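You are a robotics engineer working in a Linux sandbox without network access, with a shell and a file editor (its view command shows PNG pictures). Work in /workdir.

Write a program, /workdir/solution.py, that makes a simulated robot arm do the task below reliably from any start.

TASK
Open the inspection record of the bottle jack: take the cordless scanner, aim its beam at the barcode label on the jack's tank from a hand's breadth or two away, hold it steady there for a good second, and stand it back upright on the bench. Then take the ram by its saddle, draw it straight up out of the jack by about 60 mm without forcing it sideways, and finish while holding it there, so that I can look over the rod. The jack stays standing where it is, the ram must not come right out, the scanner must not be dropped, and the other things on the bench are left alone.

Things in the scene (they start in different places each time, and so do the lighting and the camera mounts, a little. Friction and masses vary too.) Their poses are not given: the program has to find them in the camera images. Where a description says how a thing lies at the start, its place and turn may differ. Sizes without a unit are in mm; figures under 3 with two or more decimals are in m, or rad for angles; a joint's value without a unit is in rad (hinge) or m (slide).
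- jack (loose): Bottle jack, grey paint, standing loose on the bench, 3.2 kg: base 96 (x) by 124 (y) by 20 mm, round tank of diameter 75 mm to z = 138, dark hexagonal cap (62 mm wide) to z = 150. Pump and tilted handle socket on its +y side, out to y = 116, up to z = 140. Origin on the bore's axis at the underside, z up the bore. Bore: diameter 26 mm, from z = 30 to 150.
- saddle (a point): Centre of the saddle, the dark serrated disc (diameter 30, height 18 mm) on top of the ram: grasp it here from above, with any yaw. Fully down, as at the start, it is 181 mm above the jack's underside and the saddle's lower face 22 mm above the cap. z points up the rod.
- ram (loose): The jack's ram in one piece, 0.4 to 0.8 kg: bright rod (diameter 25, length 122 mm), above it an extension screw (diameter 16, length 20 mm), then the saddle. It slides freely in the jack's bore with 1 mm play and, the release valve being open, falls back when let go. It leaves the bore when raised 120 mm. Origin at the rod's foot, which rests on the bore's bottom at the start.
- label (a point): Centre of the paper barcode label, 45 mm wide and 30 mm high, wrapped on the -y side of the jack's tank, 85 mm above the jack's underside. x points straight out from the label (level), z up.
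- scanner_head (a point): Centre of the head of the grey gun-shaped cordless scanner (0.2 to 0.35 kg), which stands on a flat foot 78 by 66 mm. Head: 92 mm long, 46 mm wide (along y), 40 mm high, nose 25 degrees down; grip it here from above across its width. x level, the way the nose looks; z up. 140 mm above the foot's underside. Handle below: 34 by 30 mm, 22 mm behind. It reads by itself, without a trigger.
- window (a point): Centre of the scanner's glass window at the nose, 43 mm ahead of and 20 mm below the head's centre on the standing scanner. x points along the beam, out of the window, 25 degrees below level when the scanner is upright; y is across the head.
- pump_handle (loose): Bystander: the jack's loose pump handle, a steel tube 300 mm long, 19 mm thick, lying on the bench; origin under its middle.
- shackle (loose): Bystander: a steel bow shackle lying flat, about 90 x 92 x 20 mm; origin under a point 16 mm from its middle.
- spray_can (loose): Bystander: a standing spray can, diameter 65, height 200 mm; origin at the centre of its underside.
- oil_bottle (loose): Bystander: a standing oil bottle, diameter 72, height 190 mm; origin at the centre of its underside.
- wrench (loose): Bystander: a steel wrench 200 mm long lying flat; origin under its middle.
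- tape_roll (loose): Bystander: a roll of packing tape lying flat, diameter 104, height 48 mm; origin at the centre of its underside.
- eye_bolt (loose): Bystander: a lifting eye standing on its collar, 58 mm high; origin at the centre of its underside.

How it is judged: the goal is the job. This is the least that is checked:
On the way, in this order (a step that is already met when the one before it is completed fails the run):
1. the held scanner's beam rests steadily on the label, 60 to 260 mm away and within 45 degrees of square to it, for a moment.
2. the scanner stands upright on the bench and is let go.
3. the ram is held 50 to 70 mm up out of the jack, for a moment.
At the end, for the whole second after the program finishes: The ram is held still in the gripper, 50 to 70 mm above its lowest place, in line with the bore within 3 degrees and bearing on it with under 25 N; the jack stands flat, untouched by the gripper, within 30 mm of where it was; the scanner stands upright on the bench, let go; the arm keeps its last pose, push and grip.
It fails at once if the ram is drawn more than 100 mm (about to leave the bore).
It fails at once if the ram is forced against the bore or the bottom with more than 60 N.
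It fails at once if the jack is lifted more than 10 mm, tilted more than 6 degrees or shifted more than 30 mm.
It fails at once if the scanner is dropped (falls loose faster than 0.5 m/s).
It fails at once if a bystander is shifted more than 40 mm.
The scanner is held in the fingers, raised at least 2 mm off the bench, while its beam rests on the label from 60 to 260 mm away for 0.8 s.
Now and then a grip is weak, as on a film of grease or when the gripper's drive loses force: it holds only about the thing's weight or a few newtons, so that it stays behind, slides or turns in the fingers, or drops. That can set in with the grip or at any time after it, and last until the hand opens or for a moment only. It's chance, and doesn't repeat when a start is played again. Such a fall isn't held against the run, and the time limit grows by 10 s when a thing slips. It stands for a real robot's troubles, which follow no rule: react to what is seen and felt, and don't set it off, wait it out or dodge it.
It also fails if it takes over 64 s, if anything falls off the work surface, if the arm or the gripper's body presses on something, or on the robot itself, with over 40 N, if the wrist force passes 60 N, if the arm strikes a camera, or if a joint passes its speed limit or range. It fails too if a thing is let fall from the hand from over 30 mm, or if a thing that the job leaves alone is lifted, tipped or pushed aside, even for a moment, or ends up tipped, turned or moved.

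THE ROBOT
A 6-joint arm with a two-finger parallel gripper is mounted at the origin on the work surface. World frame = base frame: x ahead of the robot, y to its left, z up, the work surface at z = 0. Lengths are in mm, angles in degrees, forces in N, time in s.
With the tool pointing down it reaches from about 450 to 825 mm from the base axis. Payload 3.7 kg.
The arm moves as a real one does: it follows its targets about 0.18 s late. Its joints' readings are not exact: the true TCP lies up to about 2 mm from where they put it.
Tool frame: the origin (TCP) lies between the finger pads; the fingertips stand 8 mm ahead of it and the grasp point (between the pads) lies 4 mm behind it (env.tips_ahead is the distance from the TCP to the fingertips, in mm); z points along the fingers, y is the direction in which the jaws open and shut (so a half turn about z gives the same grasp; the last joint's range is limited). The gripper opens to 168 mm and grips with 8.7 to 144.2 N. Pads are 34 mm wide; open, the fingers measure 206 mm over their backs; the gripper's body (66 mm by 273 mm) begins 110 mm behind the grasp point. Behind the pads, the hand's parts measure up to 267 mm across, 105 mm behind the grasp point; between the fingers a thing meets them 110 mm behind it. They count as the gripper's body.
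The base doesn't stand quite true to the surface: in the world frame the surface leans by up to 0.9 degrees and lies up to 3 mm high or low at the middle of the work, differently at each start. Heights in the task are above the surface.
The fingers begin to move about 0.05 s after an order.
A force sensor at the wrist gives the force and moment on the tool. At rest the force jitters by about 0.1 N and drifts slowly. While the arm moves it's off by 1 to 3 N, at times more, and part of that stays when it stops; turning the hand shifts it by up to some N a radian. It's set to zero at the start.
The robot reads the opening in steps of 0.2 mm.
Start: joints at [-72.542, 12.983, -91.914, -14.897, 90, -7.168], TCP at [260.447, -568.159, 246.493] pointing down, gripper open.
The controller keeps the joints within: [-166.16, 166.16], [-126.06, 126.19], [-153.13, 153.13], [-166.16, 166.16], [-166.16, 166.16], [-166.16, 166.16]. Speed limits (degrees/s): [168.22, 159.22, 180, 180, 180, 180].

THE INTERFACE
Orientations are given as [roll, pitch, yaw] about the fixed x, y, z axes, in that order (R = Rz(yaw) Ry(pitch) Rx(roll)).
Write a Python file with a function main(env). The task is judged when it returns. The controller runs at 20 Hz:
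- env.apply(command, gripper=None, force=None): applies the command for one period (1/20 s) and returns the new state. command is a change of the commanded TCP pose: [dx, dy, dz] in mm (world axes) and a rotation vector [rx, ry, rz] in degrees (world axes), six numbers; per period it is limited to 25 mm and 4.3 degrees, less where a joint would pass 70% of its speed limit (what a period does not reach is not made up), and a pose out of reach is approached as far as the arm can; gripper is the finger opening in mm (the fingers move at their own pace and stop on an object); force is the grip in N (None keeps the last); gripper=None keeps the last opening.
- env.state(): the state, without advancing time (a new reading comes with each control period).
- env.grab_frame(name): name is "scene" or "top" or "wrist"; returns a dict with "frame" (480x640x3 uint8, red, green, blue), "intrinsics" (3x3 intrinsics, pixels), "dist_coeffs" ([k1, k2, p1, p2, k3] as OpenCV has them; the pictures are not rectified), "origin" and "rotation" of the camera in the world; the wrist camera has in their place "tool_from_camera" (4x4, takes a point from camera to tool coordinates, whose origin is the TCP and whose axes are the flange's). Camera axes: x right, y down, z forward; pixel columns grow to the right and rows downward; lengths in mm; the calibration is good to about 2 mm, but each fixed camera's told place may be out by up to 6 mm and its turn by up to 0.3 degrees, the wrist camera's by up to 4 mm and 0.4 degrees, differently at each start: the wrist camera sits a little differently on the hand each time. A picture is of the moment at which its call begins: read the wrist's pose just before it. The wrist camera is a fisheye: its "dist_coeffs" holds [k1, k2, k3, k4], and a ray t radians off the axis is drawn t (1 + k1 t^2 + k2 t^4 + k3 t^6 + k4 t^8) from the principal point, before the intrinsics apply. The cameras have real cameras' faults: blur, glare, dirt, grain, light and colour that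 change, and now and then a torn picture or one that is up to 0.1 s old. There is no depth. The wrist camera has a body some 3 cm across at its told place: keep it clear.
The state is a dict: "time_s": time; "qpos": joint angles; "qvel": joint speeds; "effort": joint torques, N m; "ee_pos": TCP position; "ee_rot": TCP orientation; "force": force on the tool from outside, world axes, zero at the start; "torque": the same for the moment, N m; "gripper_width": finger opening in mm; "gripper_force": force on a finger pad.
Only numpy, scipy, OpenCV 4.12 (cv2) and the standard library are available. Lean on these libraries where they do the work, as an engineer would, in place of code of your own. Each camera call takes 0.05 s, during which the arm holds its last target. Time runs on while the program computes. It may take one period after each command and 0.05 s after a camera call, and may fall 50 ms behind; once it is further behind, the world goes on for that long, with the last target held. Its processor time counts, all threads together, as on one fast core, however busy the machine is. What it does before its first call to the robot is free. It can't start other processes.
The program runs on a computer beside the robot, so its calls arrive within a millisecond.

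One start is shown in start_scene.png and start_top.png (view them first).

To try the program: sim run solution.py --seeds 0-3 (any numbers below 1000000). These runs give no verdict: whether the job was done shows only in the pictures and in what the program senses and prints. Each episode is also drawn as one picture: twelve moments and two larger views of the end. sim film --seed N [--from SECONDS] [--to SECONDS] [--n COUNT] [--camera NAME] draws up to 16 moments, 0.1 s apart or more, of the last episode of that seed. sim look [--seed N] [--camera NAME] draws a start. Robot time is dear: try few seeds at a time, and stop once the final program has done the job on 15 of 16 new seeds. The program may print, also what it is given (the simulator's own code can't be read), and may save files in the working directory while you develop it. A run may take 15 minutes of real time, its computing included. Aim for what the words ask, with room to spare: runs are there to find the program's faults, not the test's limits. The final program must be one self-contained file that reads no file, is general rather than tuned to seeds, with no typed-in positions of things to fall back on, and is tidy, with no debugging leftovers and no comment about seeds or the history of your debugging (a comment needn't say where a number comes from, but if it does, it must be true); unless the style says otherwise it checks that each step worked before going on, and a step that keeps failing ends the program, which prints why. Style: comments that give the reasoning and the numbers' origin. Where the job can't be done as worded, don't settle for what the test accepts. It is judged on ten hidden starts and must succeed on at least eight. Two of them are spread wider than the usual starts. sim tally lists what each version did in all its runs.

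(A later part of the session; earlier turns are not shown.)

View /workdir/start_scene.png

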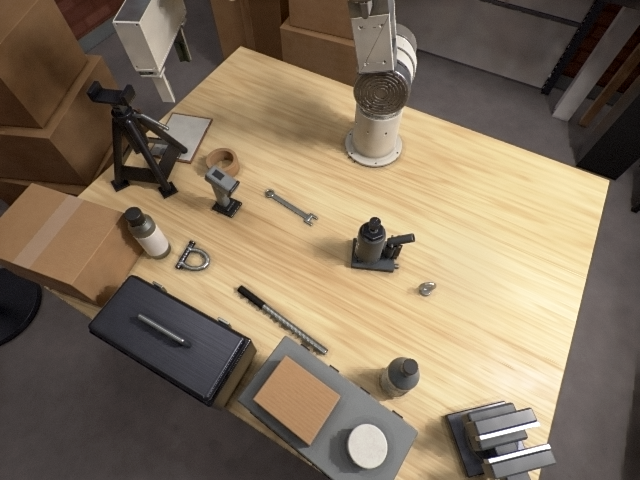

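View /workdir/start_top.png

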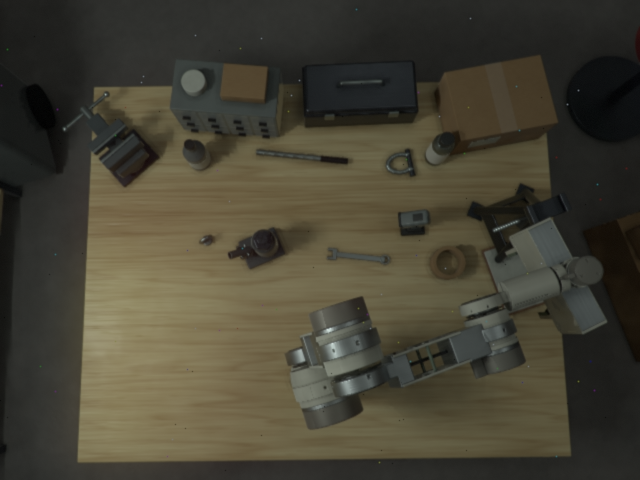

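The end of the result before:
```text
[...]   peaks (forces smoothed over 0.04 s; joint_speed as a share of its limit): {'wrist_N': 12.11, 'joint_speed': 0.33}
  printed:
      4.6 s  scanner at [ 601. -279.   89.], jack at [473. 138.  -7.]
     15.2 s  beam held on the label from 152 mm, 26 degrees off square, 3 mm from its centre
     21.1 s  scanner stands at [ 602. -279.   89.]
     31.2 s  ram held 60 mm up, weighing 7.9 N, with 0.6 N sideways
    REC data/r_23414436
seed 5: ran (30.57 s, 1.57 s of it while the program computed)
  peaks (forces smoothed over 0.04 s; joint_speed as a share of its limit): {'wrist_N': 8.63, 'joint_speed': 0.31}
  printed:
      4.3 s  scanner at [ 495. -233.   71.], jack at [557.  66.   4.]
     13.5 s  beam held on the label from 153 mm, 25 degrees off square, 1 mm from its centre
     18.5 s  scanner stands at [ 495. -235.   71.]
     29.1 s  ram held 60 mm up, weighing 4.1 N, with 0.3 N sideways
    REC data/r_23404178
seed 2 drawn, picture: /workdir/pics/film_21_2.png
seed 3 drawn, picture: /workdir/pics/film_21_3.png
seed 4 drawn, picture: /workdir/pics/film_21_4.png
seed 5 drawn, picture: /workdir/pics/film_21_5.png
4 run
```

View /workdir/pics/film_21_3.png

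```bash
cd /workdir; awk '$2=="S"||$2=="R"{if(n++%4)next}{print}' data/r_23413968.txt | cut -c1-200; sim film --seed 3 --from 12.5 --to 14.3 --n 2 --camera scene
```

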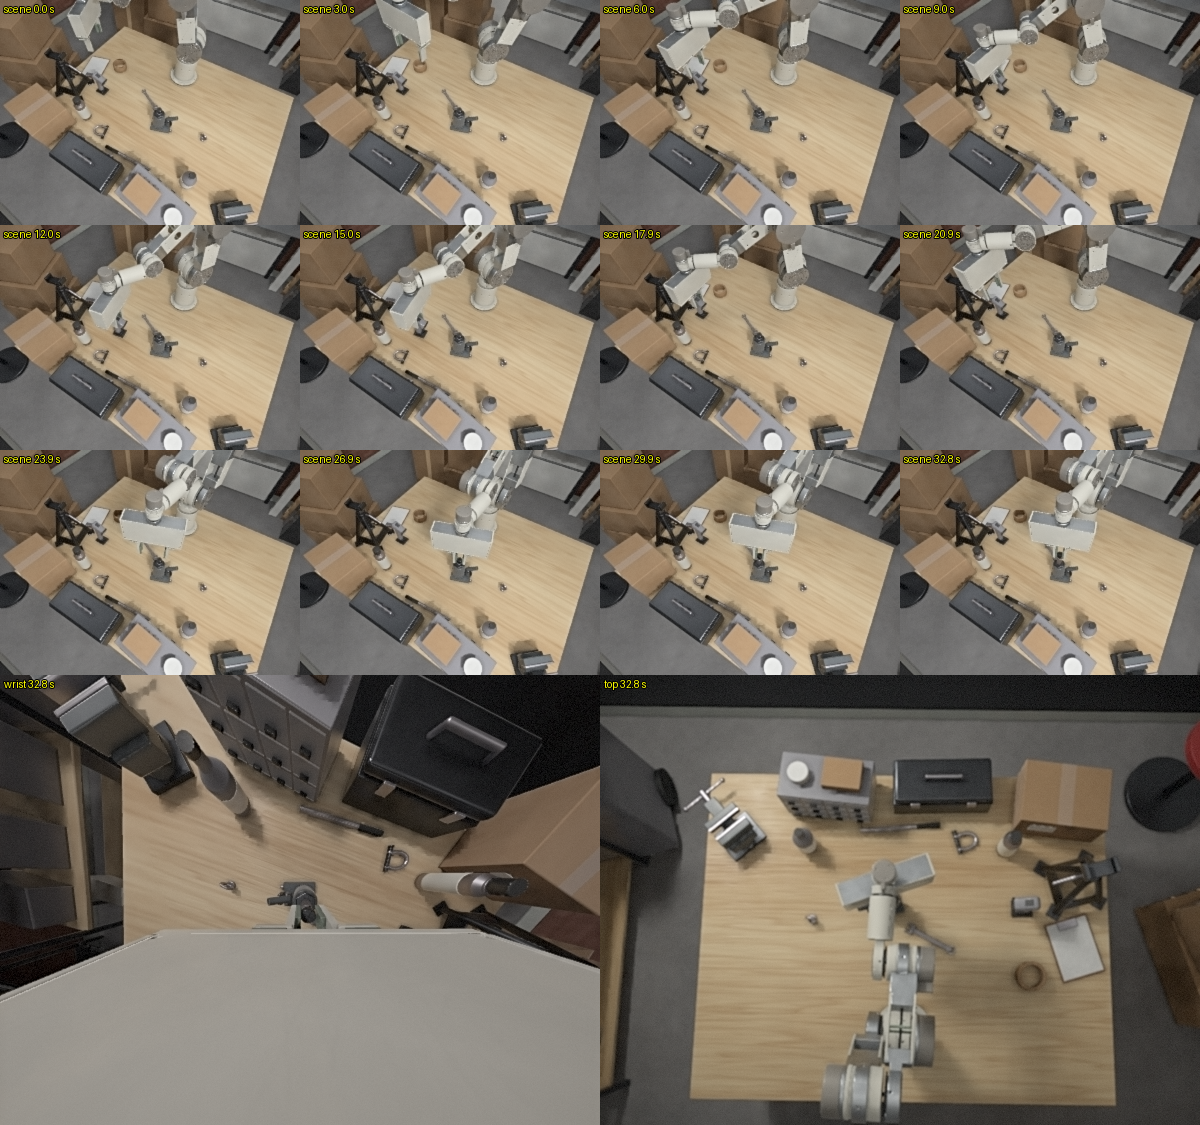

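```text
0.79 search (np.float64(0.5707377250674973), (np.float64(440.0), np.float64(-415.0), 100))
1.36 search (np.float64(0.6544671087899397), (np.float64(455.0), np.float64(55.0), 20))
1.36 fit 0.67 [   0.      0.      0.      0.      0.      0.     -0.67   -0.09   -0.23  440.4  -412.37   91.35    0.      0.      0.  ]
1.36 fit 0.8 [   0.      0.      0.      0.      0.      0.     -1.26   -0.07   -0.57  439.91 -414.53   91.44    0.      0.      0.  ]
1.36 fit 0.64 [   0.      0.      0.      0.      0.      0.     -1.81   -0.15   -0.43  439.15 -414.71   91.5   456.44   55.84   20.21]
1.36 fit 0.86 [   0.      0.      0.      0.      0.      0.     -2.27   -0.13   -0.56  439.81 -414.91   91.46  455.63   54.01   20.21]
3.96 fit 0.77 [   0.28    0.3    -0.62    0.01    0.08    0.04   -2.66   -0.03   -0.54  440.47 -413.31   91.63  455.51   54.35   20.18]
3.96 fit 0.85 [   0.71   -0.38    0.34    0.03    0.14    0.08   -2.02   -0.01   -0.55  441.02 -413.47   91.54  453.44   56.56   20.21]
4.07 route [ 441. -413.   92.  473. -333.   97.  504. -153.  102.] [  0.   1.   4.   7.   9.  12.  16.  19.  23.  27.  30.  35.  41.  50.  59.  71.  83.  96. 109. 118. 125. 129. 122. 116. 112.] 0.0
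6.22 fit 0.96 [  -0.84   -0.72    0.64    0.16    0.02    0.1    -1.74    0.14   -0.65  441.68 -409.94   91.42  455.06   58.75   20.16]
9.17 S 0.95 [-1.61 -0.64 -2.77] [2.8  0.97] 45.8 30.0 [ 0.2  -0.54 -0.41] [ 440.14 -418.12  128.81]
9.57 S 0.93 [-1.74 -0.54 -1.84] [10.39  0.98] 45.8 30.0 [ 0.21 -0.69 -2.49] [ 439.78 -417.52  137.3 ]
9.97 S 0.89 [-1.62 -0.78 -1.69] [29.74  0.76] 45.8 30.0 [ 0.27 -0.23 -2.18] [ 440.39 -418.81  156.84]
10.37 S 0.9 [-1.72 -0.83 -1.46] [28.19  0.05] 45.8 30.0 [-0.24 -1.74 -2.93] [ 449.46 -403.87  155.77]
10.77 S 0.89 [-1.74 -0.83 -1.44] [28.64  0.17] 45.8 30.0 [ 1.11  0.6  -3.85] [ 466.52 -360.7   156.55]
11.17 S 0.87 [-1.73 -0.85 -1.48] [28.46  0.15] 45.8 30.0 [ 0.77  1.04 -3.68] [ 478.   -314.35  156.57]
11.57 S 0.87 [-1.86 -0.87 -0.24] [27.23  0.29] 45.8 30.0 [ 0.26  1.11 -2.82] [ 487.39 -267.3   156.81]
11.97 S 0.9 [-1.88 -0.93 -0.18] [27.14  0.3 ] 45.8 30.0 [ 1.31  0.77 -2.19] [ 495.38 -219.97  156.98]
12.37 S 0.88 [-1.87 -1.01 -0.33] [27.34  0.3 ] 45.8 30.0 [-0.16  1.34 -2.7 ] [ 502.36 -174.12  157.23]
12.77 S 0.89 [-1.76 -1.04 -0.62] [27.47  0.27] 45.8 30.0 [-0.03  0.05 -2.85] [ 503.89 -161.7   157.11]
13.17 S 0.9 [-1.81 -0.75 -0.35] [27.28  0.26] 45.8 30.0 [-0.24 -0.02 -2.98] [ 504.01 -161.16  157.19]
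13.57 S 0.9 [-1.85 -0.83  0.27] [26.65  0.34] 45.8 30.0 [ 0.   -0.28 -2.78] [ 504.03 -161.02  157.18]
13.97 S 0.89 [-1.82 -0.73  0.01] [26.94  0.31] 45.8 30.0 [ 0.04 -0.08 -2.87] [ 504.05 -161.04  157.22]
14.37 S 0.89 [-1.82 -0.76 -0.01] [26.93  0.3 ] 45.8 30.0 [-0.03 -0.23 -2.78] [ 504.02 -161.06  157.19]
14.37 route [ 504. -153.  102.  473. -333.   97.  441. -413.   92.] [112. 116. 122. 129. 125. 118. 109.  96.  83.  71.  59.  50.  41.  35.  30.  27.  23.  19.  16.  12.   9.   7.   4.   1.   0.] 0.0
14.77 S 0.9 [-1.9  -0.81  0.03] [28.57  0.19] 45.8 30.0 [-0.76  0.25 -2.02] [ 503.38 -169.16  158.83]
15.17 S 0.9 [-1.9 -0.8  0. ] [28.76  0.11] 45.8 30.0 [ 0.85 -0.56 -1.81] [ 496.51 -214.21  158.79]
15.57 S 0.9 [-1.94 -0.8   0.29] [28.59  0.14] 45.8 30.0 [ 0.92 -0.89 -2.67] [ 488.89 -261.07  158.72]
15.97 S 0.89 [-1.8  -0.93 -0.74] [29.64  0.02] 45.8 30.0 [-0.3  -1.18 -3.44] [ 479.81 -308.18  158.51]
16.37 S 0.9 [-1.77 -0.73 -1.06] [30.   0.1] 45.8 30.0 [ 0.05 -1.61 -2.45] [ 468.75 -354.9   158.3 ]
16.77 S 0.89 [-1.77 -0.76 -1.11] [29.86  0.1 ] 45.8 30.0 [ 0.18 -1.92 -1.7 ] [ 453.07 -399.89  157.83]
17.47 S 0.89 [-1.57 -0.72 -1.62] [30.62  0.08] 46.0 15.0 [ 0.33 -0.18 -2.56] [ 440.23 -422.08  157.88]
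17.87 S 0.91 [-1.64 -0.79 -1.79] [12.63  0.24] 46.0 15.0 [ 0.08  0.28 -3.25] [ 439.62 -422.09  139.69]
18.27 S 0.91 [-1.65 -0.74 -1.88] [6.62 0.1 ] 46.0 15.0 [ 0.64 -0.66 -2.47] [ 439.96 -422.58  133.61]
18.67 S 0.92 [-1.57 -0.7  -2.55] [4.53 0.18] 46.0 15.0 [ 0.45 -0.07 -2.67] [ 439.9  -422.5   130.86]
20.87 fit 0.95 [  -0.88   -0.62    0.74    0.21    0.02    0.11   -1.72    0.17   -0.69  440.37 -415.67 -268.78  455.3    58.75   20.15]
23.32 fit 0.92 [  -0.91   -0.75    0.71    0.19    0.04    0.11   -1.72    0.18   -0.68  440.28 -415.66 -268.78  454.82   58.49   20.18]
24.42 fit 0.93 [  -0.79   -0.65    0.65    0.21    0.02    0.11   -1.77    0.16   -0.7   440.33 -415.78 -268.78  455.33   57.64   20.17]
27.72 R -10.9 29.2 50.0 [-0.41 -0.62  0.06] [452.98  57.25 174.2 ]
28.07 R -10.9 29.2 50.0 [ 4.85 -2.86 -8.87] [452.27  57.13 174.34]
28.47 R -10.9 29.2 50.0 [ 1.24 -0.6  -7.47] [452.29  57.02 183.03]
28.87 R -11.0 29.2 50.0 [-1.49  0.22 -7.69] [453.49  56.94 194.25]
29.27 R -10.9 29.2 50.0 [-1.74 -0.02 -7.89] [453.53  56.8  204.22]
29.67 R -11.0 29.2 50.0 [-1.94  0.6  -8.  ] [453.48  56.76 214.13]
30.07 R -11.0 29.2 50.0 [-1.83  0.39 -7.17] [453.4   56.69 223.99]
30.47 R -10.9 29.2 50.0 [-1.69 -0.05 -7.82] [453.34  56.65 233.03]
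30.87 R -10.9 29.2 50.0 [-1.52  0.64 -8.02] [453.19  56.59 234.04]
31.27 R -11.0 29.2 50.0 [-1.91  0.79 -7.73] [453.24  56.57 234.14]
picture: /workdir/pics/part_1_3.png
```

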